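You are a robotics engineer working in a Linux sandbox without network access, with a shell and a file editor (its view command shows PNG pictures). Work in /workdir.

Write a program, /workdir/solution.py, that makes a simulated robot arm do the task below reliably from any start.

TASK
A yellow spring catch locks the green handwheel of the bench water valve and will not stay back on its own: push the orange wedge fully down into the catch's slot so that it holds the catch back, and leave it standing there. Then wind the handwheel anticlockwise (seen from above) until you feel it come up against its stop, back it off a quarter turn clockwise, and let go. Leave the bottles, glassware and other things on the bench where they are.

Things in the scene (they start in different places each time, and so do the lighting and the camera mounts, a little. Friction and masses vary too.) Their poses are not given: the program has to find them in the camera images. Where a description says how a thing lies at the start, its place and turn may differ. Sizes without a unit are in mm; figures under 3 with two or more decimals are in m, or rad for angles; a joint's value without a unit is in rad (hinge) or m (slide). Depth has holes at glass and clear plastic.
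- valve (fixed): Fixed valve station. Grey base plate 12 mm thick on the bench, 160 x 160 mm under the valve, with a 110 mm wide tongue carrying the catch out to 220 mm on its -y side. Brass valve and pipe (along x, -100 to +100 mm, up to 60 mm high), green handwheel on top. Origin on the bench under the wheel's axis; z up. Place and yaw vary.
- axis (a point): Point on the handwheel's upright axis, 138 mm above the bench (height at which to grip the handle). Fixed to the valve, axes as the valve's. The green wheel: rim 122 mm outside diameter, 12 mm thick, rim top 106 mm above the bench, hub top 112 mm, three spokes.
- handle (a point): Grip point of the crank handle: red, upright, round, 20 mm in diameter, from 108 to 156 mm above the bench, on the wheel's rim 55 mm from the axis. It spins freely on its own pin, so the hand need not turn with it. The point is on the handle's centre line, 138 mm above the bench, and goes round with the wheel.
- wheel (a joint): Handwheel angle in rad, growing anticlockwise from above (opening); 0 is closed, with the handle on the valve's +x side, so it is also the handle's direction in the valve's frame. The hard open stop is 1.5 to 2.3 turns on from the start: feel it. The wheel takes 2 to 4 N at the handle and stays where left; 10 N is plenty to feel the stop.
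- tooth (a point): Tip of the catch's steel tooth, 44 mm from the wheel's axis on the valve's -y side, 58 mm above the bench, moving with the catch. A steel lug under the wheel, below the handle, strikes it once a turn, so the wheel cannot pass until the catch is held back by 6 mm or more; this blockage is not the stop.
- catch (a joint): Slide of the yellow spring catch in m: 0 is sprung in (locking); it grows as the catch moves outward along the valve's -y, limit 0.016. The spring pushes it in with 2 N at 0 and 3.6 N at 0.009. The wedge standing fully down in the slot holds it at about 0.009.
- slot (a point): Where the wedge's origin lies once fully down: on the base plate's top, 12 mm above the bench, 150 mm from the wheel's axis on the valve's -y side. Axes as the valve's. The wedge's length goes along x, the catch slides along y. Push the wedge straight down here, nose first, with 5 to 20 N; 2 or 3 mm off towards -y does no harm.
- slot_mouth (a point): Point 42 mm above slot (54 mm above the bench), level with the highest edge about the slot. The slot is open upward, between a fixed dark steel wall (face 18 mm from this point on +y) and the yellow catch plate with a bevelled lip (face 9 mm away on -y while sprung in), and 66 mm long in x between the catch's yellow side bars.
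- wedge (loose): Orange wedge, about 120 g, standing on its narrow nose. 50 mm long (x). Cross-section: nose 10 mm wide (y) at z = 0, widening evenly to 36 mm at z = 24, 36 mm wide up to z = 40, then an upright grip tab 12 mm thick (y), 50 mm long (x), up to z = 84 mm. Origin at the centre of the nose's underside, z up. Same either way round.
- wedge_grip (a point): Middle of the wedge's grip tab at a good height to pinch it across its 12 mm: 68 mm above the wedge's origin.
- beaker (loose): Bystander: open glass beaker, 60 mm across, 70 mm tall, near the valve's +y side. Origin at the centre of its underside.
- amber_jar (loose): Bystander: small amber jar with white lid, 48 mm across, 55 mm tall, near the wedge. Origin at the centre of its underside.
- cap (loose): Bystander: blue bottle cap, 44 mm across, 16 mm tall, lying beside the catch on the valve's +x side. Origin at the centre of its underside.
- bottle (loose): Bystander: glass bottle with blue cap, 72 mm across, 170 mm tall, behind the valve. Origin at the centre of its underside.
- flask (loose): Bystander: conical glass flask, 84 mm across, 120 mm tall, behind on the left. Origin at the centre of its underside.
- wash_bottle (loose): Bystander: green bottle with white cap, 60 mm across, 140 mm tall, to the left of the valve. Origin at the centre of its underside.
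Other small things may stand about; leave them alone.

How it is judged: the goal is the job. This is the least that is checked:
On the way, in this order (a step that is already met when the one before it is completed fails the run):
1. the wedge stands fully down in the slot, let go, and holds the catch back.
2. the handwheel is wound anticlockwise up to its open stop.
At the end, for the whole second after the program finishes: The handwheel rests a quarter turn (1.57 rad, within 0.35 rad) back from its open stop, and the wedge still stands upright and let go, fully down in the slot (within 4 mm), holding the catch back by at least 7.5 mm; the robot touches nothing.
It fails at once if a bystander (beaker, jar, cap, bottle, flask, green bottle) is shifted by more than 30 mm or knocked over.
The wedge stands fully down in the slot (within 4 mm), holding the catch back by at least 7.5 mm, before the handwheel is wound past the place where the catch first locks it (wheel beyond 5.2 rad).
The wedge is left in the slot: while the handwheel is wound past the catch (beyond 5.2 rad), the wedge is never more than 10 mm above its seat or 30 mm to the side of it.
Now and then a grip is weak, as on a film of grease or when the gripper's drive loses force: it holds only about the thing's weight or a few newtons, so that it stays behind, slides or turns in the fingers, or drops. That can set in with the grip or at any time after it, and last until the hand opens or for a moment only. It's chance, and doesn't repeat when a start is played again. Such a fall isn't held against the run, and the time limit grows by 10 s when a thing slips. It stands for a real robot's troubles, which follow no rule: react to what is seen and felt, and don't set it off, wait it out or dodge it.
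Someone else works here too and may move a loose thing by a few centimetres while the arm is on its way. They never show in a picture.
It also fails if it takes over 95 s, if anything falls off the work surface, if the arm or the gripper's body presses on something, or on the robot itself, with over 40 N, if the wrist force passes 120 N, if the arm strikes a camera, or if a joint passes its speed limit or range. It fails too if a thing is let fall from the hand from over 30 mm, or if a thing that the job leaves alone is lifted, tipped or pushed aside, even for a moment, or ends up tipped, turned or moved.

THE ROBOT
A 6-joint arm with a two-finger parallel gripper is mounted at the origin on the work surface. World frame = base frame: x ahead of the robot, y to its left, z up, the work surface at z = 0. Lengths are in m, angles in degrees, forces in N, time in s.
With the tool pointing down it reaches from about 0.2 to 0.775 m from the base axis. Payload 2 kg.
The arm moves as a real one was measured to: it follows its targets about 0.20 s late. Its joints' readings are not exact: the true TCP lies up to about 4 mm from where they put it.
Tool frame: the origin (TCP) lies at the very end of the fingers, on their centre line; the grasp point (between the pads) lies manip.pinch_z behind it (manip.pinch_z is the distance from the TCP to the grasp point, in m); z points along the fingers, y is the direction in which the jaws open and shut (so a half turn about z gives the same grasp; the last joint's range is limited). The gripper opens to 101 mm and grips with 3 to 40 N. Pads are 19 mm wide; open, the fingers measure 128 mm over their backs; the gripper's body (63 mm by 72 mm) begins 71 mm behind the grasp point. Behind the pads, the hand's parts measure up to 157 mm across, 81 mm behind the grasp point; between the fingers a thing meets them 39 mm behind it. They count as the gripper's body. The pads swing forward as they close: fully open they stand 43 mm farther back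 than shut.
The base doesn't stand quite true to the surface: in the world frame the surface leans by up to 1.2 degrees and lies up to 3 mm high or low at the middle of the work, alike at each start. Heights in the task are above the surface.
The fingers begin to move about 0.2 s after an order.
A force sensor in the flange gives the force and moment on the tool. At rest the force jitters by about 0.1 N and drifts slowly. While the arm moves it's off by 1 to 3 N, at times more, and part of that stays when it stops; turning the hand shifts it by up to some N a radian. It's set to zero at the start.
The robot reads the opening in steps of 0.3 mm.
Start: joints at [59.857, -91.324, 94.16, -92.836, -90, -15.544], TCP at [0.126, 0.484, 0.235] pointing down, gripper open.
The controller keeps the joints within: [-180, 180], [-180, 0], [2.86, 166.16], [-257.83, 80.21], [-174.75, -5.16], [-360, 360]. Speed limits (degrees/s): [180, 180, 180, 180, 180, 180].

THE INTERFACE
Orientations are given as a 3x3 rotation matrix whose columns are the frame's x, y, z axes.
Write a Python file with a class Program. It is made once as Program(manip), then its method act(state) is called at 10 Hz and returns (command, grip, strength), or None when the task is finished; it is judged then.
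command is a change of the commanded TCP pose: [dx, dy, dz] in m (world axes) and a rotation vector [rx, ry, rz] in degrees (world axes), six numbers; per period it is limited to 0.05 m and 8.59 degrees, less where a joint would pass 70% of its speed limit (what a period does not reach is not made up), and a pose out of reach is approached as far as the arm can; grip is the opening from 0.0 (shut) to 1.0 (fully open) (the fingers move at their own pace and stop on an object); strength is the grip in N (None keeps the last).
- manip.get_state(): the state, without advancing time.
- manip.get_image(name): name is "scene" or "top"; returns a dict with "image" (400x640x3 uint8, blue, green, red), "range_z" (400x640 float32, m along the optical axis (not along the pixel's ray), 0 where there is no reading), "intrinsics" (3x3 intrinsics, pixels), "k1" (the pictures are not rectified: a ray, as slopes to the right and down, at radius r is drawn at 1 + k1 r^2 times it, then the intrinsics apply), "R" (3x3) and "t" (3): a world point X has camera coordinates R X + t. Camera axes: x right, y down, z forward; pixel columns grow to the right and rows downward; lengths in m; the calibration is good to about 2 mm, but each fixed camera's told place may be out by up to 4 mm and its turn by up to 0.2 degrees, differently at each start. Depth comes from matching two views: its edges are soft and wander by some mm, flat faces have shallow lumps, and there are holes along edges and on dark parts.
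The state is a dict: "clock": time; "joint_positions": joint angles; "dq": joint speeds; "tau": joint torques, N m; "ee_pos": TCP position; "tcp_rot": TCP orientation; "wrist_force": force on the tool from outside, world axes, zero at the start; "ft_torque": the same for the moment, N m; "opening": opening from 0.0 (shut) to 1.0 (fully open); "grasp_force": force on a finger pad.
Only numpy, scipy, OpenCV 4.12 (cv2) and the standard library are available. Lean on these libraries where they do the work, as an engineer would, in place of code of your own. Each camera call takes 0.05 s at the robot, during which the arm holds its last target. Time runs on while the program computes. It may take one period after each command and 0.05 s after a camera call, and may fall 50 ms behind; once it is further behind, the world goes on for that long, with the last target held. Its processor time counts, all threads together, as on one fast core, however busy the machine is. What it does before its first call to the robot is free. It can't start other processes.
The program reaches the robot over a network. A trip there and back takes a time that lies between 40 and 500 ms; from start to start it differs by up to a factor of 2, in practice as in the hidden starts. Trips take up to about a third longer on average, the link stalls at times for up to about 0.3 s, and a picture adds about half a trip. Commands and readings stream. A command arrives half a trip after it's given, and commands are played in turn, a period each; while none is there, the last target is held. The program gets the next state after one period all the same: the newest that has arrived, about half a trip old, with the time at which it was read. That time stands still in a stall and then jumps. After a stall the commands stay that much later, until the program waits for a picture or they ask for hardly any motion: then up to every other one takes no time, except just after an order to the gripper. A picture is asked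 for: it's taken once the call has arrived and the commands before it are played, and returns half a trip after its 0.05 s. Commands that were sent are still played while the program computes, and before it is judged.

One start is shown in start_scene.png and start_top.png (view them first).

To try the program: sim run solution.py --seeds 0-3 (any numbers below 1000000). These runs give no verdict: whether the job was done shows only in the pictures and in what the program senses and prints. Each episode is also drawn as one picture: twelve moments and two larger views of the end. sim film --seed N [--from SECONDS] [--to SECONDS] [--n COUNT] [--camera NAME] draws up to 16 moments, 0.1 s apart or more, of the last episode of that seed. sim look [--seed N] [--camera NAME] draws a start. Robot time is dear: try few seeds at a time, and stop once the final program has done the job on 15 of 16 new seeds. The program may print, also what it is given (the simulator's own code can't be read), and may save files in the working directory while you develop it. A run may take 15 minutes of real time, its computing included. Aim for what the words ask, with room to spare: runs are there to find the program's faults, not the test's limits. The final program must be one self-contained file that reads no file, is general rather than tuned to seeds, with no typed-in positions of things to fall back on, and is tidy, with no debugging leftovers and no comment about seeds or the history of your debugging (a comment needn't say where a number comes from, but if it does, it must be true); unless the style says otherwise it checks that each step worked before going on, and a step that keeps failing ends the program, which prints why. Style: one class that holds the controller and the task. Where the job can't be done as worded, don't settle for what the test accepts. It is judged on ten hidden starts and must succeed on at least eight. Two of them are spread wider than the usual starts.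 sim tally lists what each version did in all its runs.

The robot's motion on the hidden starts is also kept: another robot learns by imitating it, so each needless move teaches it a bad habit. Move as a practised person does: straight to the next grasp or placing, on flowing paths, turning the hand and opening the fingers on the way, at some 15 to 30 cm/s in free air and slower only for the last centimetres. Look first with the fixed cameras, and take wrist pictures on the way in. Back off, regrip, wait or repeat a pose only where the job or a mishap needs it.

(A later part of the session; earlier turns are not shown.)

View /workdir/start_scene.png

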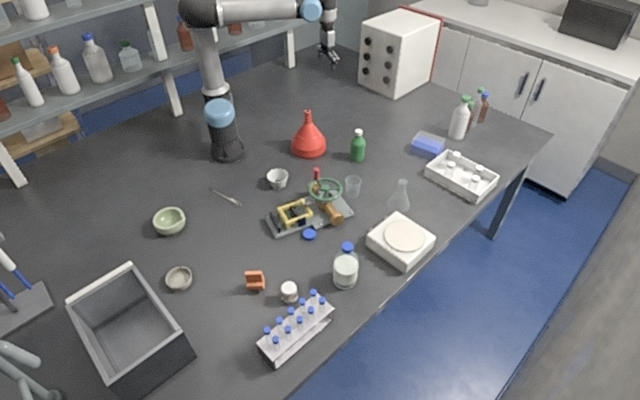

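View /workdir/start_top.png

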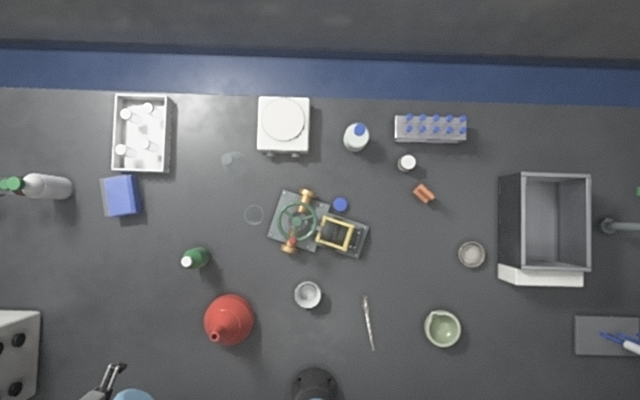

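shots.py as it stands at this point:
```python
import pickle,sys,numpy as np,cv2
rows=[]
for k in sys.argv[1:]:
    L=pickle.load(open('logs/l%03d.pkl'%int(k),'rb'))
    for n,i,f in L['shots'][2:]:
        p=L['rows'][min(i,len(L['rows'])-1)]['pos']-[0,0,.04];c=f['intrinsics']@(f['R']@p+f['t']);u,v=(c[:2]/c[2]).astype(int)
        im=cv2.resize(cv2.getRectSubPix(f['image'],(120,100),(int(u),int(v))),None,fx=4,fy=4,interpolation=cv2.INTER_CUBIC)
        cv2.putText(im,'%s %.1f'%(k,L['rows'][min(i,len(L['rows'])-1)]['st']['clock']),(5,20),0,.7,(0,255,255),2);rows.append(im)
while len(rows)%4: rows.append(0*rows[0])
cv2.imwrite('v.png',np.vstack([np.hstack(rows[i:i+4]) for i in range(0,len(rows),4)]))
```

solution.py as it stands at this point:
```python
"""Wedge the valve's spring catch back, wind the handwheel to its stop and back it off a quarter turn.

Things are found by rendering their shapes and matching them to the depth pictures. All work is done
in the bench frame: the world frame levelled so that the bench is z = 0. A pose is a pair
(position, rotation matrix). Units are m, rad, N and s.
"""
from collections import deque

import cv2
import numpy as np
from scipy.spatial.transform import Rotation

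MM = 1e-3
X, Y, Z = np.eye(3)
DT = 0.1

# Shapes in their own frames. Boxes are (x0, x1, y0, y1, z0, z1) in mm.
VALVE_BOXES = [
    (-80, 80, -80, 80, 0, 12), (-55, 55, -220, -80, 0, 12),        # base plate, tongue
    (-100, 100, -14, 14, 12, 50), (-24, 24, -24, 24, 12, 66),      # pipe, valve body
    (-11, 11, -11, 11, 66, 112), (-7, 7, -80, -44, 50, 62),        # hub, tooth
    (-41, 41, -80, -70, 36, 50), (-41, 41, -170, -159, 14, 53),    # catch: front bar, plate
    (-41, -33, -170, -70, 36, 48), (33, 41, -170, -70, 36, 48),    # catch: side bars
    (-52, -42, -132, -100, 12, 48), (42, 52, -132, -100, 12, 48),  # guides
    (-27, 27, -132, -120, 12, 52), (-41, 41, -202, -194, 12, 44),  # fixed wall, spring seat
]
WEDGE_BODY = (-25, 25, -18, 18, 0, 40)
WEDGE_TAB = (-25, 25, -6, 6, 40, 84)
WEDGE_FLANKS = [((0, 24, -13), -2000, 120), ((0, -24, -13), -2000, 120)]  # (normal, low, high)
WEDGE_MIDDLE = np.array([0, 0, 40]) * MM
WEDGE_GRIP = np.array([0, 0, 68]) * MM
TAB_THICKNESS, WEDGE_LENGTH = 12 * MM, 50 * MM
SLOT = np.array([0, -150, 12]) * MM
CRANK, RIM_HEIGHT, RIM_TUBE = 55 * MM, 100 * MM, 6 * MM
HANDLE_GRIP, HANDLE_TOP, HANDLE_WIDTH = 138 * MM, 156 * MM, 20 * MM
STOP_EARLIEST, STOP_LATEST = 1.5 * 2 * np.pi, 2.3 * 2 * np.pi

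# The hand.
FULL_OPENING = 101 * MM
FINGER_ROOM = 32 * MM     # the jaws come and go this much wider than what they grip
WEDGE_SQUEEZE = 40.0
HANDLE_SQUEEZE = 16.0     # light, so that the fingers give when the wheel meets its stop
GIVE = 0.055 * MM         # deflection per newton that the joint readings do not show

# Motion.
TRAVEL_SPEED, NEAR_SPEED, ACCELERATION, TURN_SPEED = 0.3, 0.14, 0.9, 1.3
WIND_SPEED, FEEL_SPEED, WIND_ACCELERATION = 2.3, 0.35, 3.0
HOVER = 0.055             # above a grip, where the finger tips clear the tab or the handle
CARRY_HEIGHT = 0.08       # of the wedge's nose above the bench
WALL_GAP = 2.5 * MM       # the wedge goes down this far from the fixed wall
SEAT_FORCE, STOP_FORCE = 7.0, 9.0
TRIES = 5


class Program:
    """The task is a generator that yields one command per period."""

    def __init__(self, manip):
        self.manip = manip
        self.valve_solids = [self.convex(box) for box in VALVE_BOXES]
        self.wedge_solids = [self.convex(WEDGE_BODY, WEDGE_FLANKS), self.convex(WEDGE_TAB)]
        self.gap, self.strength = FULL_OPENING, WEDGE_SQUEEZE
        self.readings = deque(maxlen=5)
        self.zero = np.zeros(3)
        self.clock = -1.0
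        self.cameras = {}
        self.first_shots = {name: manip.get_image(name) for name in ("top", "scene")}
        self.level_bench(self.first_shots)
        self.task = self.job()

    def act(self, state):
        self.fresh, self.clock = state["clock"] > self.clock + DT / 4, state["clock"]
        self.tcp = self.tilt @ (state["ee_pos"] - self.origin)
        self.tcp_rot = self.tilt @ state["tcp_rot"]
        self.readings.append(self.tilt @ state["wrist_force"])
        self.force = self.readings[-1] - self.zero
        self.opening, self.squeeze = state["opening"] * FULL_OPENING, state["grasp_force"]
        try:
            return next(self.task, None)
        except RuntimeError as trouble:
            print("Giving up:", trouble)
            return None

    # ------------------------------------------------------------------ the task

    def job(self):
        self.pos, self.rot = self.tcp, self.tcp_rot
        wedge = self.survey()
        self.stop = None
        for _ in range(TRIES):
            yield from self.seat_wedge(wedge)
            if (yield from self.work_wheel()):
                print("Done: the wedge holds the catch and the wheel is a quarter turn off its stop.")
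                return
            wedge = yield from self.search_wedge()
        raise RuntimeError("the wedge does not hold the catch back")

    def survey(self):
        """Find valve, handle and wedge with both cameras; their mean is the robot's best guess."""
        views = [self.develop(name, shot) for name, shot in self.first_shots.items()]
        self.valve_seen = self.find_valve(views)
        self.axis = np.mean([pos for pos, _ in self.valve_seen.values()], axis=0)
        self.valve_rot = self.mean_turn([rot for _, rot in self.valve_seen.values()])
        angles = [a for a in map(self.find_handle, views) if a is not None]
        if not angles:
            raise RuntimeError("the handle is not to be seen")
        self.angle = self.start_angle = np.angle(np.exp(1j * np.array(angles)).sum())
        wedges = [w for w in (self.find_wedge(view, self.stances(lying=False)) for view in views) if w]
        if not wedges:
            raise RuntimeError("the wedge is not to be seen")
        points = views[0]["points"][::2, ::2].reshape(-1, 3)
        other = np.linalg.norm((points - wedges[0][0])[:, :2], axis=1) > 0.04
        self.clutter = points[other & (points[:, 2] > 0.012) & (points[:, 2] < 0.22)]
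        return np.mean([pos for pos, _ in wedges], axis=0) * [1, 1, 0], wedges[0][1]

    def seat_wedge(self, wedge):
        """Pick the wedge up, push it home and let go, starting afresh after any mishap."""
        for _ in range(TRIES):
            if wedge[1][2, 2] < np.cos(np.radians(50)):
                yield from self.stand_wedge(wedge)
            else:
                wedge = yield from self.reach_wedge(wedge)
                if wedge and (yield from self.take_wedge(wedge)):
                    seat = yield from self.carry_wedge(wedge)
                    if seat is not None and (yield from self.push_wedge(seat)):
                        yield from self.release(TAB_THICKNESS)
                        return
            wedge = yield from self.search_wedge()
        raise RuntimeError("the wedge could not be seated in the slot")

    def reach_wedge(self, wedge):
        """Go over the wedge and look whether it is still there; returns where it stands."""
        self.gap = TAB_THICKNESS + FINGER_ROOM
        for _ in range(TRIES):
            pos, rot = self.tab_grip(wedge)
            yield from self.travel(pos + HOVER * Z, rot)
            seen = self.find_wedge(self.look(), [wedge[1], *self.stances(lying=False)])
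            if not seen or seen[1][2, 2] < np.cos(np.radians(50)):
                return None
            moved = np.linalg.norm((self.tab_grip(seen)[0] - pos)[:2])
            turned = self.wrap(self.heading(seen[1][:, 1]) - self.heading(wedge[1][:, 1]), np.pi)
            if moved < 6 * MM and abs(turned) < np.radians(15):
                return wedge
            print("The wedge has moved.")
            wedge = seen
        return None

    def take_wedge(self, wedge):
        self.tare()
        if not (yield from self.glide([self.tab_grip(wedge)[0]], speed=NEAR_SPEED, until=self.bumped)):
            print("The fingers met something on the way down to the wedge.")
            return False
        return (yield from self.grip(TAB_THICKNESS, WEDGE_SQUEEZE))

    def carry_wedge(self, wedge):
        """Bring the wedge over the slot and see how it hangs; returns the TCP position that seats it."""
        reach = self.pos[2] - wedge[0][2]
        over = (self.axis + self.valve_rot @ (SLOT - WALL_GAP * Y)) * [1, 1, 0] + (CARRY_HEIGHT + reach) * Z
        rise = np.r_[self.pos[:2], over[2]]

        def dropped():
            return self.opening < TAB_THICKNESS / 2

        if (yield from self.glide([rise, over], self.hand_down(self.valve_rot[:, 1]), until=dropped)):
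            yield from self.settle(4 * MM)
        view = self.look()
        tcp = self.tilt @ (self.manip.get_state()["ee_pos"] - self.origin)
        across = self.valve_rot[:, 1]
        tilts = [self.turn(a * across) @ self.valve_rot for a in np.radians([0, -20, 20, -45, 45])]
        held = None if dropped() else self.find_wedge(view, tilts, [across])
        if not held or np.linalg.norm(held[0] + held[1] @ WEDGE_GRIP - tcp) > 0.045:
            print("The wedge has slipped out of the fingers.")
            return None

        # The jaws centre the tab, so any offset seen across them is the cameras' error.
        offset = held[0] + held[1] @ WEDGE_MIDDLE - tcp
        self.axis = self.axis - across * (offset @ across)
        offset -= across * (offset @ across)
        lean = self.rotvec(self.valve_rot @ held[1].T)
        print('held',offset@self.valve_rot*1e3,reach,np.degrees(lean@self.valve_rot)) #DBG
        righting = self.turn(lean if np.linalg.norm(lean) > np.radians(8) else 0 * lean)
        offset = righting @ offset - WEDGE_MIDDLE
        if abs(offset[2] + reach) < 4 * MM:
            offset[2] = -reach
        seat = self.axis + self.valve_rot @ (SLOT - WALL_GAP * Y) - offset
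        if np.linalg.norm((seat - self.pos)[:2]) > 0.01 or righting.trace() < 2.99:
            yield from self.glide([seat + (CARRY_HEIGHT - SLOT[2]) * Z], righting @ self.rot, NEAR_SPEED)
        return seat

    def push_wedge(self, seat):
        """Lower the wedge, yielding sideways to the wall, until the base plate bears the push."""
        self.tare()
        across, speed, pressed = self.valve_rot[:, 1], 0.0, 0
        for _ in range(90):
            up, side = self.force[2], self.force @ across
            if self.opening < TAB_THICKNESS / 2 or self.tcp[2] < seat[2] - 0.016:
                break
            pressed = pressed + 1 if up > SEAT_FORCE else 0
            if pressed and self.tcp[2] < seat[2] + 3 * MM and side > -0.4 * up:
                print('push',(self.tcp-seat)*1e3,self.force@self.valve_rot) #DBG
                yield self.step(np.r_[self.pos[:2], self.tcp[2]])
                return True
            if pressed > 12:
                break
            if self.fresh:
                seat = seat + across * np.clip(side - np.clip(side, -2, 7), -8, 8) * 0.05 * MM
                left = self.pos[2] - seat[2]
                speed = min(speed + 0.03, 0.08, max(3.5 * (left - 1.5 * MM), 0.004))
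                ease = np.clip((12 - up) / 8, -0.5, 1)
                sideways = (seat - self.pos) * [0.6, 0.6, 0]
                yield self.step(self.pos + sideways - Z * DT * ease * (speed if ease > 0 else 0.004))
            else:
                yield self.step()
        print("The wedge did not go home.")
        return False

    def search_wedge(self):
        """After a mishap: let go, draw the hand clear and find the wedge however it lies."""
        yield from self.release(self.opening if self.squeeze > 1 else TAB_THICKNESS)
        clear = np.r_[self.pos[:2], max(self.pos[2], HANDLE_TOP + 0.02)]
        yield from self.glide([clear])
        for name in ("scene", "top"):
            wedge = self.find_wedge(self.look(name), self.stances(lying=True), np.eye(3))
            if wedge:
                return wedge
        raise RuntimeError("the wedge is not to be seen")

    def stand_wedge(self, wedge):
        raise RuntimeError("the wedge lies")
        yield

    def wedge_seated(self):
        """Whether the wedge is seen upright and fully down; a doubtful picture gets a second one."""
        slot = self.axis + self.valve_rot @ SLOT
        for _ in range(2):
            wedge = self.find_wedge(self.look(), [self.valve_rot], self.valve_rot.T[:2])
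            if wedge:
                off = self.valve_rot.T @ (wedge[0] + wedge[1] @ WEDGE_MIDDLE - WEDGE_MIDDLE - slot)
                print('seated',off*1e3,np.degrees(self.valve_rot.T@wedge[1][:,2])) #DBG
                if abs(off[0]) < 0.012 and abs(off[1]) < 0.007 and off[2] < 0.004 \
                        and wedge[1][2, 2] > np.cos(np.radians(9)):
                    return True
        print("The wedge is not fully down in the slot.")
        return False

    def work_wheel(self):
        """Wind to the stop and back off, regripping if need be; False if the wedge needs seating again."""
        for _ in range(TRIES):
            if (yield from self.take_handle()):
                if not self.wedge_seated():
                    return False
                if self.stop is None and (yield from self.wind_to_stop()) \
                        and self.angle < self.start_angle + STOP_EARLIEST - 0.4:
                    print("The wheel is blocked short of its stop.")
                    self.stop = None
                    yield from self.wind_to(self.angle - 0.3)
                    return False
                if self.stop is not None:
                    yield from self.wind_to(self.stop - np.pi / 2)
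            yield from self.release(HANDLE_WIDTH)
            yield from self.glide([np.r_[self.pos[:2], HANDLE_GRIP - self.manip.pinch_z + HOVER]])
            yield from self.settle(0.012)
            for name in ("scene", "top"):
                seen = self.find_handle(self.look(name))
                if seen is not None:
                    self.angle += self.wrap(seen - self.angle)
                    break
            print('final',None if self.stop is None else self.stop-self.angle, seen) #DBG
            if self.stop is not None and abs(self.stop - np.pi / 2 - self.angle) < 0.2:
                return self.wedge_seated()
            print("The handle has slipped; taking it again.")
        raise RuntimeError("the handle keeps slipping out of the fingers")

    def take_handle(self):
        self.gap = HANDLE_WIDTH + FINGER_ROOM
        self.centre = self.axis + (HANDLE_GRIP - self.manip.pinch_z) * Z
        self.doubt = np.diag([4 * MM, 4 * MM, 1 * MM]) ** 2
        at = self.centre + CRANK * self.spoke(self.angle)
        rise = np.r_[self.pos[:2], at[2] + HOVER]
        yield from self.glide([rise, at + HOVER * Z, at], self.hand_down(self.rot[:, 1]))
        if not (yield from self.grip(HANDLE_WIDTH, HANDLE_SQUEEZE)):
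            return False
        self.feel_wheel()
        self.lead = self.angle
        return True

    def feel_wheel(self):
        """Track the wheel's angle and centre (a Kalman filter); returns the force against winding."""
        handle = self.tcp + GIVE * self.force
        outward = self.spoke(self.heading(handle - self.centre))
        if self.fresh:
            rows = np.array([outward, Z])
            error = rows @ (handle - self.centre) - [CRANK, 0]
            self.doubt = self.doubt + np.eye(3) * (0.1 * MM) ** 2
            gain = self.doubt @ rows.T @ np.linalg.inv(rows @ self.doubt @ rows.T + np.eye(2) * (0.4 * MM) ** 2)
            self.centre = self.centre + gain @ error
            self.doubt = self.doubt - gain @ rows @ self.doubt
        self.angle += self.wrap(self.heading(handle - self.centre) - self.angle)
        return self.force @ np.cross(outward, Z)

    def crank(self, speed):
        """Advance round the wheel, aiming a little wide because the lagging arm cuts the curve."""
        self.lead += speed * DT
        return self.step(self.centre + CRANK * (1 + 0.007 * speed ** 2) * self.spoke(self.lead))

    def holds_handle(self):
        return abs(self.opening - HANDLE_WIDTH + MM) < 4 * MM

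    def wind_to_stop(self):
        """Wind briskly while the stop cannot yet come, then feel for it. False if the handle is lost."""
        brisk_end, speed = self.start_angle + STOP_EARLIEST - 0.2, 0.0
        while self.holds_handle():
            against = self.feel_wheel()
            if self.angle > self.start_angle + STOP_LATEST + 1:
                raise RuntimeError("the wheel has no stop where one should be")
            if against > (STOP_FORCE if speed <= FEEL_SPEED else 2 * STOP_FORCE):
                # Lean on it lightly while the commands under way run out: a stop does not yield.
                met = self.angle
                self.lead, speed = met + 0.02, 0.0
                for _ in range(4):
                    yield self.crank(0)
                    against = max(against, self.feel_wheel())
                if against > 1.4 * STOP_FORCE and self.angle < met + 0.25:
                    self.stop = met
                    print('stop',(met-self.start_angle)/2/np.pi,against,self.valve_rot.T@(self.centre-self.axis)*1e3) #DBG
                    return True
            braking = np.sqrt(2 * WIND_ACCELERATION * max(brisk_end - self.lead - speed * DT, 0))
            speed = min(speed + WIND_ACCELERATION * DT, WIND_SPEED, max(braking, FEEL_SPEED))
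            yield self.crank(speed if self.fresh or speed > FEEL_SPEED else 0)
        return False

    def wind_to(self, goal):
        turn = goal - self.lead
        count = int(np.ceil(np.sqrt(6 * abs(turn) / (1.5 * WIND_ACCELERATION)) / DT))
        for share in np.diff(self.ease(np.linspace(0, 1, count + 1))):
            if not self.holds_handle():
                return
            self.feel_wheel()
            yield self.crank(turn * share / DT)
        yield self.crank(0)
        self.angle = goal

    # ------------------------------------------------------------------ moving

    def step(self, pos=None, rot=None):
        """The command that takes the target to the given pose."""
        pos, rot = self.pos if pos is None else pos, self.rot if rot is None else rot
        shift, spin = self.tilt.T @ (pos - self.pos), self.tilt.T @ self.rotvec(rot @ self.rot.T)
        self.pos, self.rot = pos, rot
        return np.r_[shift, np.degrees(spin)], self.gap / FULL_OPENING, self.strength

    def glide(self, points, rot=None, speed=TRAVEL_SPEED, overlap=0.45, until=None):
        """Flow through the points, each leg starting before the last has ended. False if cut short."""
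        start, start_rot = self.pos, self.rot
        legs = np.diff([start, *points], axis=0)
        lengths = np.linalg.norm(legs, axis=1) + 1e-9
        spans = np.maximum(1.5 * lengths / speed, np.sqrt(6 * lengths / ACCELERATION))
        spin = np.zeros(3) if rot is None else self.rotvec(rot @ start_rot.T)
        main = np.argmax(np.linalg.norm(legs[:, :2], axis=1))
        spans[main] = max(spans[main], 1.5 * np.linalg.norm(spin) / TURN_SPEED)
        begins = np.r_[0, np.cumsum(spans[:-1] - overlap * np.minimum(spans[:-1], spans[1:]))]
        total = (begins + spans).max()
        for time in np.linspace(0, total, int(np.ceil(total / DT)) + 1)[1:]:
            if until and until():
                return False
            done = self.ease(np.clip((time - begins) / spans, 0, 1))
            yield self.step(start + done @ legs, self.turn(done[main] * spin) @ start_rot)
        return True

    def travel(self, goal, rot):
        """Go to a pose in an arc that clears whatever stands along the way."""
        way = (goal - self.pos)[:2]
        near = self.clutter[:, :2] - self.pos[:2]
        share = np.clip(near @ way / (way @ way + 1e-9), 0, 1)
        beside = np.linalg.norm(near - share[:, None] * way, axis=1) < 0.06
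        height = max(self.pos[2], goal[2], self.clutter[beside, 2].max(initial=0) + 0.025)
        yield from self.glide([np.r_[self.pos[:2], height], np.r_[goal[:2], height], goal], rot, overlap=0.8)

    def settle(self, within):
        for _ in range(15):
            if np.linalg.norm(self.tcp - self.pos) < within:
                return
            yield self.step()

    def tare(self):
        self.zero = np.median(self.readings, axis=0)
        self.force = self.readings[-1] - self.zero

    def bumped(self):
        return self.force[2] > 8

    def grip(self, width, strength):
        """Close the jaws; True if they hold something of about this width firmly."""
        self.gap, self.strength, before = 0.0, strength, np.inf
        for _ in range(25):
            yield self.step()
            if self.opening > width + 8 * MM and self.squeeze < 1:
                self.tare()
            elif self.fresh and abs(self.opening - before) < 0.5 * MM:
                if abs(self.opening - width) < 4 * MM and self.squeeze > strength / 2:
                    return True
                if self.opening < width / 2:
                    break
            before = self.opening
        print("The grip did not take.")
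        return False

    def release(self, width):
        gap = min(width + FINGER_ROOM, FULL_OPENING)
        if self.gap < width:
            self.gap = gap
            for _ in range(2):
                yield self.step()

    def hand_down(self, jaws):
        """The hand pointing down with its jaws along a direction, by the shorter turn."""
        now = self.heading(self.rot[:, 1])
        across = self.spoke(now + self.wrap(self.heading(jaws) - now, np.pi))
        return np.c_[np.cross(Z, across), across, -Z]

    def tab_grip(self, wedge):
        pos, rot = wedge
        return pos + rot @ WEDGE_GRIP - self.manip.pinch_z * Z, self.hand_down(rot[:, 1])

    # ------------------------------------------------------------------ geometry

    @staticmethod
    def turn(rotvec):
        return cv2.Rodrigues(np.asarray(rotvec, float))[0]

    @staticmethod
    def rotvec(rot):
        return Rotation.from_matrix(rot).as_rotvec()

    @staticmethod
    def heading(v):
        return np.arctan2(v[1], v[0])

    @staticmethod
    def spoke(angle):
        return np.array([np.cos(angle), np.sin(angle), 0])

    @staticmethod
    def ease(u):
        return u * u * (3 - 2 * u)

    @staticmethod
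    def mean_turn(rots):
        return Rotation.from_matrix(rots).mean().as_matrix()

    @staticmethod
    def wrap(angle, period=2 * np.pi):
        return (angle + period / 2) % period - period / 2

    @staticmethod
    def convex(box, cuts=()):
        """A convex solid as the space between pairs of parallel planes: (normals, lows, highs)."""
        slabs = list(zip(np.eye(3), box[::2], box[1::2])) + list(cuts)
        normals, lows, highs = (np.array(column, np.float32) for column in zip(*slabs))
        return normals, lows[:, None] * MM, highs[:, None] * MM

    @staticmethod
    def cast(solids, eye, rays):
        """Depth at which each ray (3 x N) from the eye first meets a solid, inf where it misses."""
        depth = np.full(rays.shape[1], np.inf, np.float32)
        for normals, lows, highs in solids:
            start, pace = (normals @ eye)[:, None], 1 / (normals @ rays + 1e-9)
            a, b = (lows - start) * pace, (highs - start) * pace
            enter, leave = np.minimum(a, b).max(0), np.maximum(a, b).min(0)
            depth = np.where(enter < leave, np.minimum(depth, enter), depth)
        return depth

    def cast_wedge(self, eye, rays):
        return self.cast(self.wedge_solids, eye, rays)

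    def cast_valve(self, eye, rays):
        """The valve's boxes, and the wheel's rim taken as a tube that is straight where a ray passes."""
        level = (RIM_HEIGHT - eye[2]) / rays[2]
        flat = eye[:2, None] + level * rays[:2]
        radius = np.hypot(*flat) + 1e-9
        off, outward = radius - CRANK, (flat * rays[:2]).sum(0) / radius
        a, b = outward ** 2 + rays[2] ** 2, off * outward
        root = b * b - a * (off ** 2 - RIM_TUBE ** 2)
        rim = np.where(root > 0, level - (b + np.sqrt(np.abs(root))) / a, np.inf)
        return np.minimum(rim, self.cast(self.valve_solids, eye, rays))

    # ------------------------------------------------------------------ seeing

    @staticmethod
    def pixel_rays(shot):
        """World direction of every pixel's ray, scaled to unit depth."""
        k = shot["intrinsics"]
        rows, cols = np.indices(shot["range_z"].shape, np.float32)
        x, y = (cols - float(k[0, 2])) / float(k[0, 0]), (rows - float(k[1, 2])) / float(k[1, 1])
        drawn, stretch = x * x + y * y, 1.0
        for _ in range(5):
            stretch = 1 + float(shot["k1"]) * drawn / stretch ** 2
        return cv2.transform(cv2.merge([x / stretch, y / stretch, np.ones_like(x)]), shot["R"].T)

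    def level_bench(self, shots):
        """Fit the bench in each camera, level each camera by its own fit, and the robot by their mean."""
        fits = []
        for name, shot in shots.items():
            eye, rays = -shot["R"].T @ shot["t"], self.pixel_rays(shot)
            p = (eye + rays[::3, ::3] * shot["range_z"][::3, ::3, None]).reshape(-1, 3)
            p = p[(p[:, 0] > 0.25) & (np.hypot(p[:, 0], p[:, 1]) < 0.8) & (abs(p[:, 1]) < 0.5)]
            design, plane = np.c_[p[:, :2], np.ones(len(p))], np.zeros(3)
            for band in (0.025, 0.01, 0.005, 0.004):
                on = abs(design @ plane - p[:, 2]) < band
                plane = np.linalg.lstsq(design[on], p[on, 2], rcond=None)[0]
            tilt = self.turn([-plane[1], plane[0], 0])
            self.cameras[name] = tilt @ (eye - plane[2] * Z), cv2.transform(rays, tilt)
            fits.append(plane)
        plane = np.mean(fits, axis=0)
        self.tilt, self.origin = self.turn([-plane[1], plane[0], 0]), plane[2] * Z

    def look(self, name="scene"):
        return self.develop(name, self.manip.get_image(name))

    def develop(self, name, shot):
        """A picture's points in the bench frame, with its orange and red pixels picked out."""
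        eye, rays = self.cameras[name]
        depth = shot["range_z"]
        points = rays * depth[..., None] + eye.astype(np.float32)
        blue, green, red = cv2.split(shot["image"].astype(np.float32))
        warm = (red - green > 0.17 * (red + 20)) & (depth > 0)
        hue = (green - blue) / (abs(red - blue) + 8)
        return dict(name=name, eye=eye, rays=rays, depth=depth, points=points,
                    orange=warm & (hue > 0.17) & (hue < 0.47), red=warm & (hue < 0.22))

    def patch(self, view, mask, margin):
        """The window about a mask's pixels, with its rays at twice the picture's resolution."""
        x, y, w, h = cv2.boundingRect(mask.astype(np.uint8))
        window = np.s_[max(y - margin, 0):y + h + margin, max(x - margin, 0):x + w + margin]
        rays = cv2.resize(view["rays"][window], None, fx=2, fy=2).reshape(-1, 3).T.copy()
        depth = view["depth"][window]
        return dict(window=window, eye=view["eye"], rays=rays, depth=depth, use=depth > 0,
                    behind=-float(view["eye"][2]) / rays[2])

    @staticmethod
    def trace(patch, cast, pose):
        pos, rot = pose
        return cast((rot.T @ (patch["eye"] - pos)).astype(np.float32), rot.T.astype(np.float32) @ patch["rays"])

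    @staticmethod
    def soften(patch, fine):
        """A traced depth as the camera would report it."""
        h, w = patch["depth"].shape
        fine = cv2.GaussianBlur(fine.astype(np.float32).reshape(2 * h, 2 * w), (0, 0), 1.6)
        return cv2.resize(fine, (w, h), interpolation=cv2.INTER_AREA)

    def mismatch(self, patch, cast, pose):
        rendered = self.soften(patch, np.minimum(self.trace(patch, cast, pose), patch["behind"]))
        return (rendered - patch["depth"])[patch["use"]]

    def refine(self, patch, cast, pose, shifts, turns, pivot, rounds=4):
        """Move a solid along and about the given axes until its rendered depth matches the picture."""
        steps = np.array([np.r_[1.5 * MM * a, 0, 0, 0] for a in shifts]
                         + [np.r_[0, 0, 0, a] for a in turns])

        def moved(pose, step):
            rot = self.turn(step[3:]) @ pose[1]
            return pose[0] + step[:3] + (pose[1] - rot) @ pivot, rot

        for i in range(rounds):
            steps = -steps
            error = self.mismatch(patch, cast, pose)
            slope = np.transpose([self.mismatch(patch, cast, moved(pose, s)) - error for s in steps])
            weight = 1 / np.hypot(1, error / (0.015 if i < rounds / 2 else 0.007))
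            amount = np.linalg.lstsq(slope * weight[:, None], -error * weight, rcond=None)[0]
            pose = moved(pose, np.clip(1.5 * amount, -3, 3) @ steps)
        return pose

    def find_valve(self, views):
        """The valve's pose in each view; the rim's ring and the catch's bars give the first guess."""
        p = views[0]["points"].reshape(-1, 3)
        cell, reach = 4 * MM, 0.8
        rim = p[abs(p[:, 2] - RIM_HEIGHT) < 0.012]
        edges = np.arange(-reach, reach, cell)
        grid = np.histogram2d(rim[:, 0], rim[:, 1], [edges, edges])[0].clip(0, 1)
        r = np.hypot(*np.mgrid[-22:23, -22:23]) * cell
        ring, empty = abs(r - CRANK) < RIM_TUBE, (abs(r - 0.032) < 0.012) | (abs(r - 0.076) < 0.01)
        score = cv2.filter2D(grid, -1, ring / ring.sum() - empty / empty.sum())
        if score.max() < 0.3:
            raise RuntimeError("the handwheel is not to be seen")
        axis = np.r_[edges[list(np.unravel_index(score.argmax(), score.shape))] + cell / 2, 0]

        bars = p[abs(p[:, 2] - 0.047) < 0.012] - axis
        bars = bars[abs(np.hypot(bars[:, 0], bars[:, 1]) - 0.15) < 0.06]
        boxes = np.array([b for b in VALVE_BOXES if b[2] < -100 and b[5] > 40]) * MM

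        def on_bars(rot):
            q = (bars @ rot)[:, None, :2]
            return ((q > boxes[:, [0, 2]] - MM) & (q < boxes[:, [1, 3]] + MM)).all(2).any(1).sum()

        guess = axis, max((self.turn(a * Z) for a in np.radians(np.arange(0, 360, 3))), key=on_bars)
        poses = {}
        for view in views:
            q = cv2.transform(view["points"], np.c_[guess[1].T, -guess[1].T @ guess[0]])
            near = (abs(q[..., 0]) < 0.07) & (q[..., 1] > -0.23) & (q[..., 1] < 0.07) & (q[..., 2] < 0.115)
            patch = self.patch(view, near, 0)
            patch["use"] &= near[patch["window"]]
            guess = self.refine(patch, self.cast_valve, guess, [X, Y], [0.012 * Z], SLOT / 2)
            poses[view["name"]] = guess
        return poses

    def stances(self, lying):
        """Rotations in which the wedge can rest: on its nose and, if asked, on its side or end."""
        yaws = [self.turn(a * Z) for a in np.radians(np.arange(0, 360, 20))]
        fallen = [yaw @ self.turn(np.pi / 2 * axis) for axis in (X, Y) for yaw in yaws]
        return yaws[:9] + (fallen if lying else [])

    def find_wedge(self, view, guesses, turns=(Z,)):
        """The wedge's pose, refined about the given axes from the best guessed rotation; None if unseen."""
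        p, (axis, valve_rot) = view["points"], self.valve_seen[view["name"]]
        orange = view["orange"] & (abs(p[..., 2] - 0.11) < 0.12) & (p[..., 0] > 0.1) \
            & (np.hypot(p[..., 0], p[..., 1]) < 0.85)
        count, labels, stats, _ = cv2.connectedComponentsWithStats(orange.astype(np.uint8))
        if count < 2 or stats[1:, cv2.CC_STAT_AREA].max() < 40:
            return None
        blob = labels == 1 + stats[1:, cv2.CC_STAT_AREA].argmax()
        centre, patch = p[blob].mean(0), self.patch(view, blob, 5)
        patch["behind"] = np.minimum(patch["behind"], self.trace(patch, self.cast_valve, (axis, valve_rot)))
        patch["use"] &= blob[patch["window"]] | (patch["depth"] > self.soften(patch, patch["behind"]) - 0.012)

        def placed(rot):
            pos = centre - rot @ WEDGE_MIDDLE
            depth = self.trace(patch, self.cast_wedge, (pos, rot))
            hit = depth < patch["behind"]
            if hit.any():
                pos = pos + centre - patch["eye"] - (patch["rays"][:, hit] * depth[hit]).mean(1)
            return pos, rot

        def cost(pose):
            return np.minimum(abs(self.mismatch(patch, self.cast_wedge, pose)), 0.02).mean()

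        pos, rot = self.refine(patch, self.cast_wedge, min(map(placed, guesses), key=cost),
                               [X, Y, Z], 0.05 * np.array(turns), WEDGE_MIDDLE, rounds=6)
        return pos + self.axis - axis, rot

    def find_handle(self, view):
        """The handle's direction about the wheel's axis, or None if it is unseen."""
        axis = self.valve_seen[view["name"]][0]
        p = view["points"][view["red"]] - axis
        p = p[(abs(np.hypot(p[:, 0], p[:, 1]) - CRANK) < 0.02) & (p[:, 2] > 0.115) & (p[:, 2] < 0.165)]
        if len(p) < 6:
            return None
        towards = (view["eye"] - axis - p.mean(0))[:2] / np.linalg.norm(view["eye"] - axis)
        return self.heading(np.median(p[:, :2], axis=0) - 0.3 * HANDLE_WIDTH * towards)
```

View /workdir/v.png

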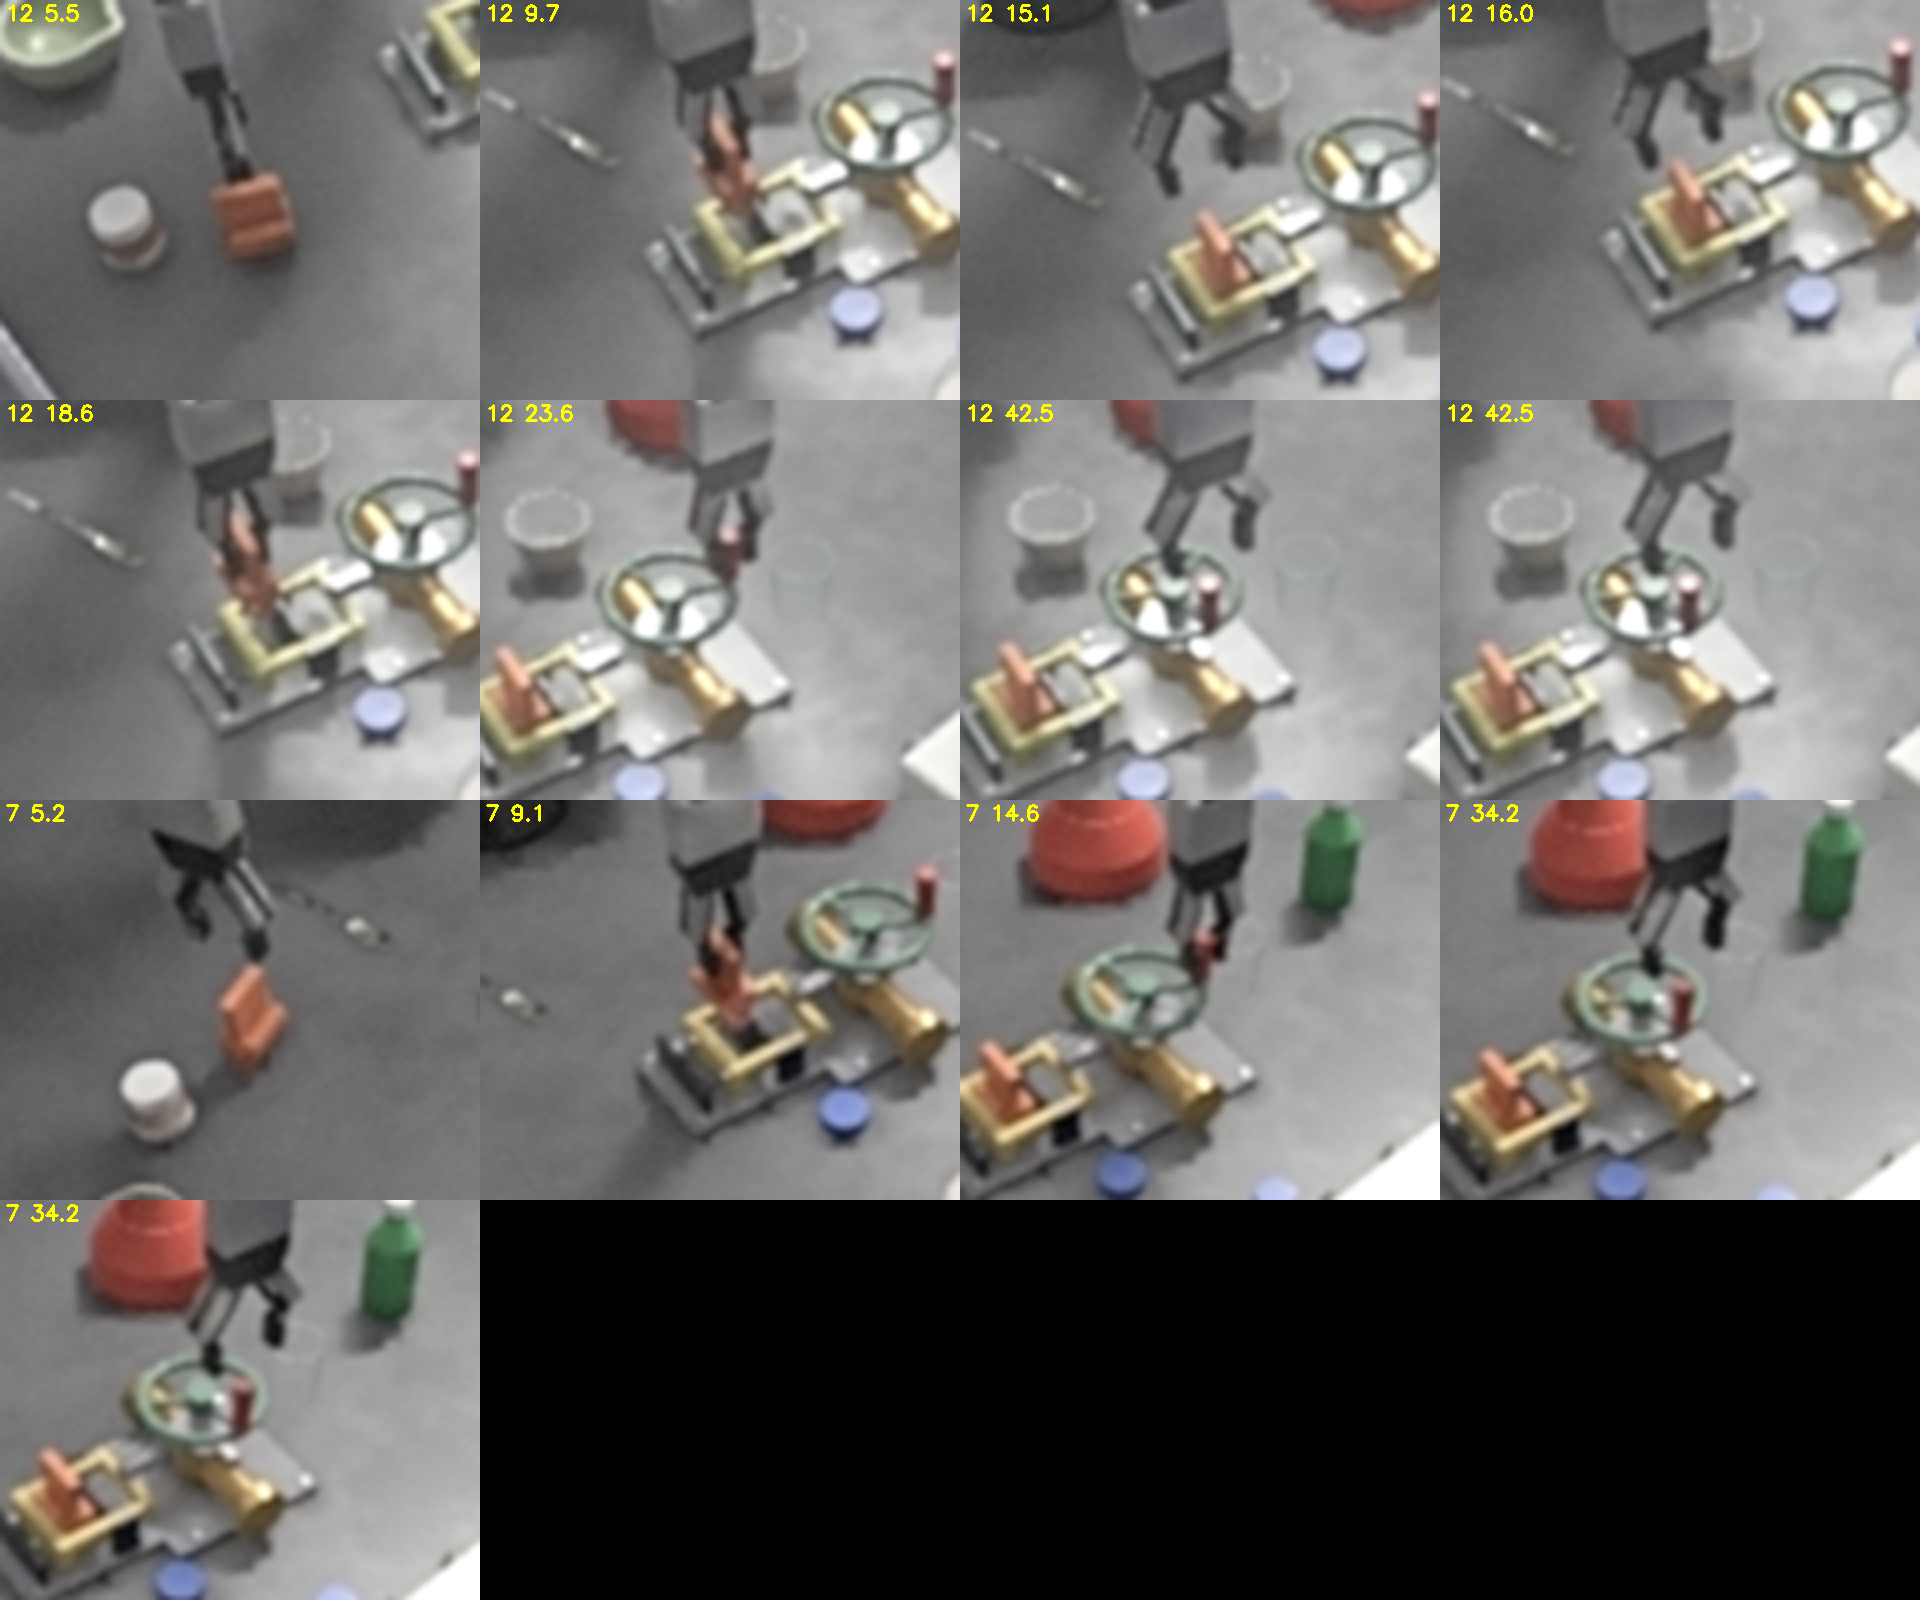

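```bash
cd /workdir; cat > ev.py <<'E'
import pickle,sys,time,numpy as np,cv2,os
np.set_printoptions(precision=1,suppress=True,linewidth=200);cv2.setNumThreads(1)
base=open('solution.py').read()
class M:
    pinch_z=.015
    def __init__(s,L): s.q=[x[2] for x in L['shots'][:2]]
    def get_image(s,n): return s.q.pop(0)
def load(src):
    g={};exec(src,g);return g
G=load(base);cache=[]
for k in range(2,14):
    L=pickle.load(open('logs/l%03d.pkl'%k,'rb'));s=G['Program'](M(L));w=s.survey();cache.append((L,s,w))
def run(name,subs):
    src=base
    for a,b in subs:
        assert a in src,a
        src=src.replace(a,b)
    g=load(src);H=[];S=[];B=[];t=time.time()
    for L,s,w0 in cache:
        s.__class__=g['Program'];R=s.valve_rot;r=L['rows'];ax=s.axis
        for j,(n,i,f) in enumerate(L['shots'][2:]):
            v=s.develop(n,f)
            if j==0:
                w=s.find_wedge(v,[w0[1]]);B.append(np.r_[(w[0]-w0[0])*1e3,np.degrees(s.rotvec(w[1]@w0[1].T)[2])])
            elif j==1:
                w=s.find_wedge(v,[R],[R[:,1]]);o=(w[0]+w[1]@g['WEDGE_MIDDLE']-r[i+1]['tcp'])@R*1e3
                H.append(np.r_[o[2]+13,np.degrees(s.rotvec(w[1]@R.T)@R[:,1])])
            elif j>=len(L['shots'])-5:
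                w=s.find_wedge(v,[R],R.T[:2]);S.append(np.r_[(w[0]+w[1]@g['WEDGE_MIDDLE']-g['WEDGE_MIDDLE']-ax-R@g['SLOT'])@R*1e3,np.degrees(w[1][:,2]@R)[:2]][1:])
    print('%-14s'%name,*['%s %s %s'%(n,np.mean(a,0),np.std(a,0)) for n,a in(('bench',B),('held',H),('seat',S))],round(time.time()-t,1))
if __name__=='__main__':
    run('base',[])
    use='blob[patch["window"]] | (patch'
    for k in(3,5): run('dil%d'%k,[(use,'(cv2.dilate(blob[patch["window"]].astype("u1"),np.ones((%d,%d),"u1"))>0) | (patch'%(k,k))])
    for b in(1.0,1.3,2.0): run('blur%g'%b,[('(0, 0), 1.6','(0, 0), %g'%b)])
    run('rounds',[('rounds=6','rounds=12')])
    run('scale',[('0.007))','0.015))')])
    run('scale4',[('0.007))','0.004))')])
E
OMP_NUM_THREADS=1 python3 ev.py
```

```text
base           bench [-0.1  0.1 -0.6  0.7] [1.3 1.1 1.3 3.6] held [ 1.5 -0.4] [1.7 1.9] seat [ 0.1 -2.3  0.1 -0.2] [1.6 1.9 3.6 2.8] 1.3
dil3           bench [-0.   0.2 -0.6  0.7] [1.3 1.1 1.2 3.3] held [ 1.8 -0.1] [1.8 1.6] seat [ 0.3 -2.2  0.3 -0.5] [1.7 1.6 3.7 2.6] 1.2
dil5           bench [-0.1  0.2 -0.6  0.7] [1.2 1.1 1.1 3.6] held [ 1.7 -0.1] [2.3 1.8] seat [ 0.1 -2.1  0.  -0.2] [1.6 1.7 3.7 2.6] 1.2
blur1          bench [-0.4  0.3 -1.   0.7] [1.3 1.1 1.5 3.5] held [ 0.5 -0.8] [1.8 2.1] seat [ 0.7 -2.6 -0.4 -1.1] [1.3 1.6 3.1 1.6] 1.0
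blur1.3        bench [-0.3  0.3 -0.9  0.7] [1.2 1.1 1.4 3.6] held [ 0.8 -0.5] [1.7 1.5] seat [ 0.4 -2.4  0.1 -0.6] [1.6 1.5 3.1 2.5] 0.9
blur2          bench [ 0.1  0.  -0.4  0.8] [1.3 1.1 1.3 3.6] held [2.4 0.2] [2.1 2.1] seat [-0.6 -2.5  0.3  1.2] [1.7 2.1 3.7 3. ] 0.9
rounds         bench [-0.1  0.2 -0.6  0.8] [1.3 1.1 1.3 3.7] held [ 1.5 -0.1] [1.6 1.7] seat [-0.  -2.3 -0.2 -0.2] [1.6 1.8 3.5 2.9] 1.2
scale          bench [-0.2  0.2 -0.6  1. ] [1.3 1.  1.8 3.4] held [ 2.3 -0.6] [2.1 2.2] seat [ 0.2 -2.4 -0.2 -0.3] [1.5 2.1 4.2 2.7] 0.9
scale4         bench [-0.1  0.1 -0.7  0.6] [1.3 1.1 1.2 3.7] held [ 1.  -0.1] [1.6 2. ] seat [ 0.1 -2.4  0.1 -0.2] [1.6 1.9 3.1 2.6] 0.9
```

```bash
cd /workdir; cat > ev2.py <<'E'
from ev import *
def col(w,sig,k=.4,top=.75):
  return [('orange=warm','tint=(red - green - %g * (green - blue)) / (red + 20), orange=warm'%k),
  ('''        rendered = self.soften(patch, np.minimum(self.trace(patch, cast, pose), patch["behind"]))
        return (rendered - patch["depth"])[patch["use"]]''','''        fine = self.trace(patch, cast, pose)
        error = (self.soften(patch, np.minimum(fine, patch["behind"])) - patch["depth"])[patch["use"]]
        if "tint" not in patch: return error
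        cover = cv2.GaussianBlur(self.soften(patch, fine < patch["behind"]),(0,0),%g)
        return np.r_[error, %g * (np.minimum(cover/%g,1) - patch["tint"])[patch["use"]]]'''%(sig,w,top)),
  ('        def placed(rot):','''        patch["tint"]=np.clip(view["tint"][patch["window"]]/np.percentile(view["tint"][blob],70)/%g,0,1)
        def placed(rot):'''%top)]
blur=[('(0, 0), 1.6','(0, 0), 1.2'),('0.007))','0.005))')]
dil=[('blob[patch["window"]] | (patch','(cv2.dilate(blob[patch["window"]].astype("u1"),np.ones((3,3),"u1"))>0) | (patch')]
back=[('self.trace(patch, self.cast_valve, (axis, valve_rot))','self.trace(patch, self.cast_valve, (axis-valve_rot[:,1]*.009, valve_rot))')]
run('blur',blur);run('back',blur+back)
for w in(.02,.05):
  for sig in(.6,1.2):
    run('c%g %g'%(w,sig),blur+col(w,sig));run('  +dil+back',blur+dil+back+col(w,sig))
E
OMP_NUM_THREADS=1 python3 ev2.py
```

```text
blur           bench [-0.3  0.2 -0.9  0.6] [1.3 1.1 1.4 3.7] held [ 0.4 -0.7] [1.8 2.2] seat [ 0.5 -2.4 -0.4 -0.8] [1.5 1.7 2.9 2.4] 1.2
back           bench [-0.3  0.2 -0.9  0.6] [1.3 1.1 1.4 3.7] held [ 0.8 -0.5] [1.5 2.4] seat [ 2.1 -0.7  0.1 -4. ] [1.8 1.7 2.2 3.2] 1.1
c0.02 0.6      bench [-0.1  0.2 -1.   0.8] [1.2 1.  1.1 3.5] held [ 0.4 -0.6] [1.8 2.1] seat [ 0.4 -0.6 -0.4 -0.9] [1.4 2.3 3.1 1.9] 1.1
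  +dil+back    bench [-0.1  0.3 -0.9  1.1] [1.2 1.1 0.9 2.9] held [ 1.  -0.6] [2.  2.4] seat [ 2.9  0.8 -1.6 -5.2] [1.5 1.7 3.1 3. ] 1.6
c0.02 1.2      bench [-0.1  0.2 -1.   0.7] [1.2 1.  1.1 3.5] held [ 0.6 -0.5] [2.  2.2] seat [ 0.6 -0.6 -0.5 -1.1] [1.4 2.1 2.9 1.8] 1.8
  +dil+back    bench [-0.   0.3 -0.9  1.1] [1.2 1.  0.9 2.9] held [ 1.  -1.2] [2.  2.3] seat [ 3.1  0.7 -1.7 -5.4] [1.4 1.6 2.3 3. ] 1.6
c0.05 0.6      bench [ 0.1  0.2 -1.3  0.1] [1.2 0.9 1.1 3.3] held [ 0.4 -0.5] [2.5 1.6] seat [ 0.5  0.8 -1.  -0.3] [1.4 1.6 2.2 1.8] 1.3
  +dil+back    bench [ 0.1  0.2 -1.   0.8] [1.2 1.  1.1 2.7] held [ 1.2 -1.1] [2.9 3.1] seat [ 3.3  1.8 -2.5 -4.7] [1.3 1.9 3.7 2.4] 1.3
c0.05 1.2      bench [ 0.2  0.2 -1.1  0.8] [1.1 1.  1.  2.8] held [0.7 0.1] [2.7 1.5] seat [ 0.5  1.  -1.5 -0.2] [1.4 1.4 2.5 2.1] 1.3
  +dil+back    bench [ 0.2  0.3 -0.9  1.1] [1.2 1.  1.  2.5] held [ 1.1 -1. ] [2.3 2.4] seat [ 3.5  2.2 -3.1 -5.3] [1.4 2.  4.  2.7] 1.6
```

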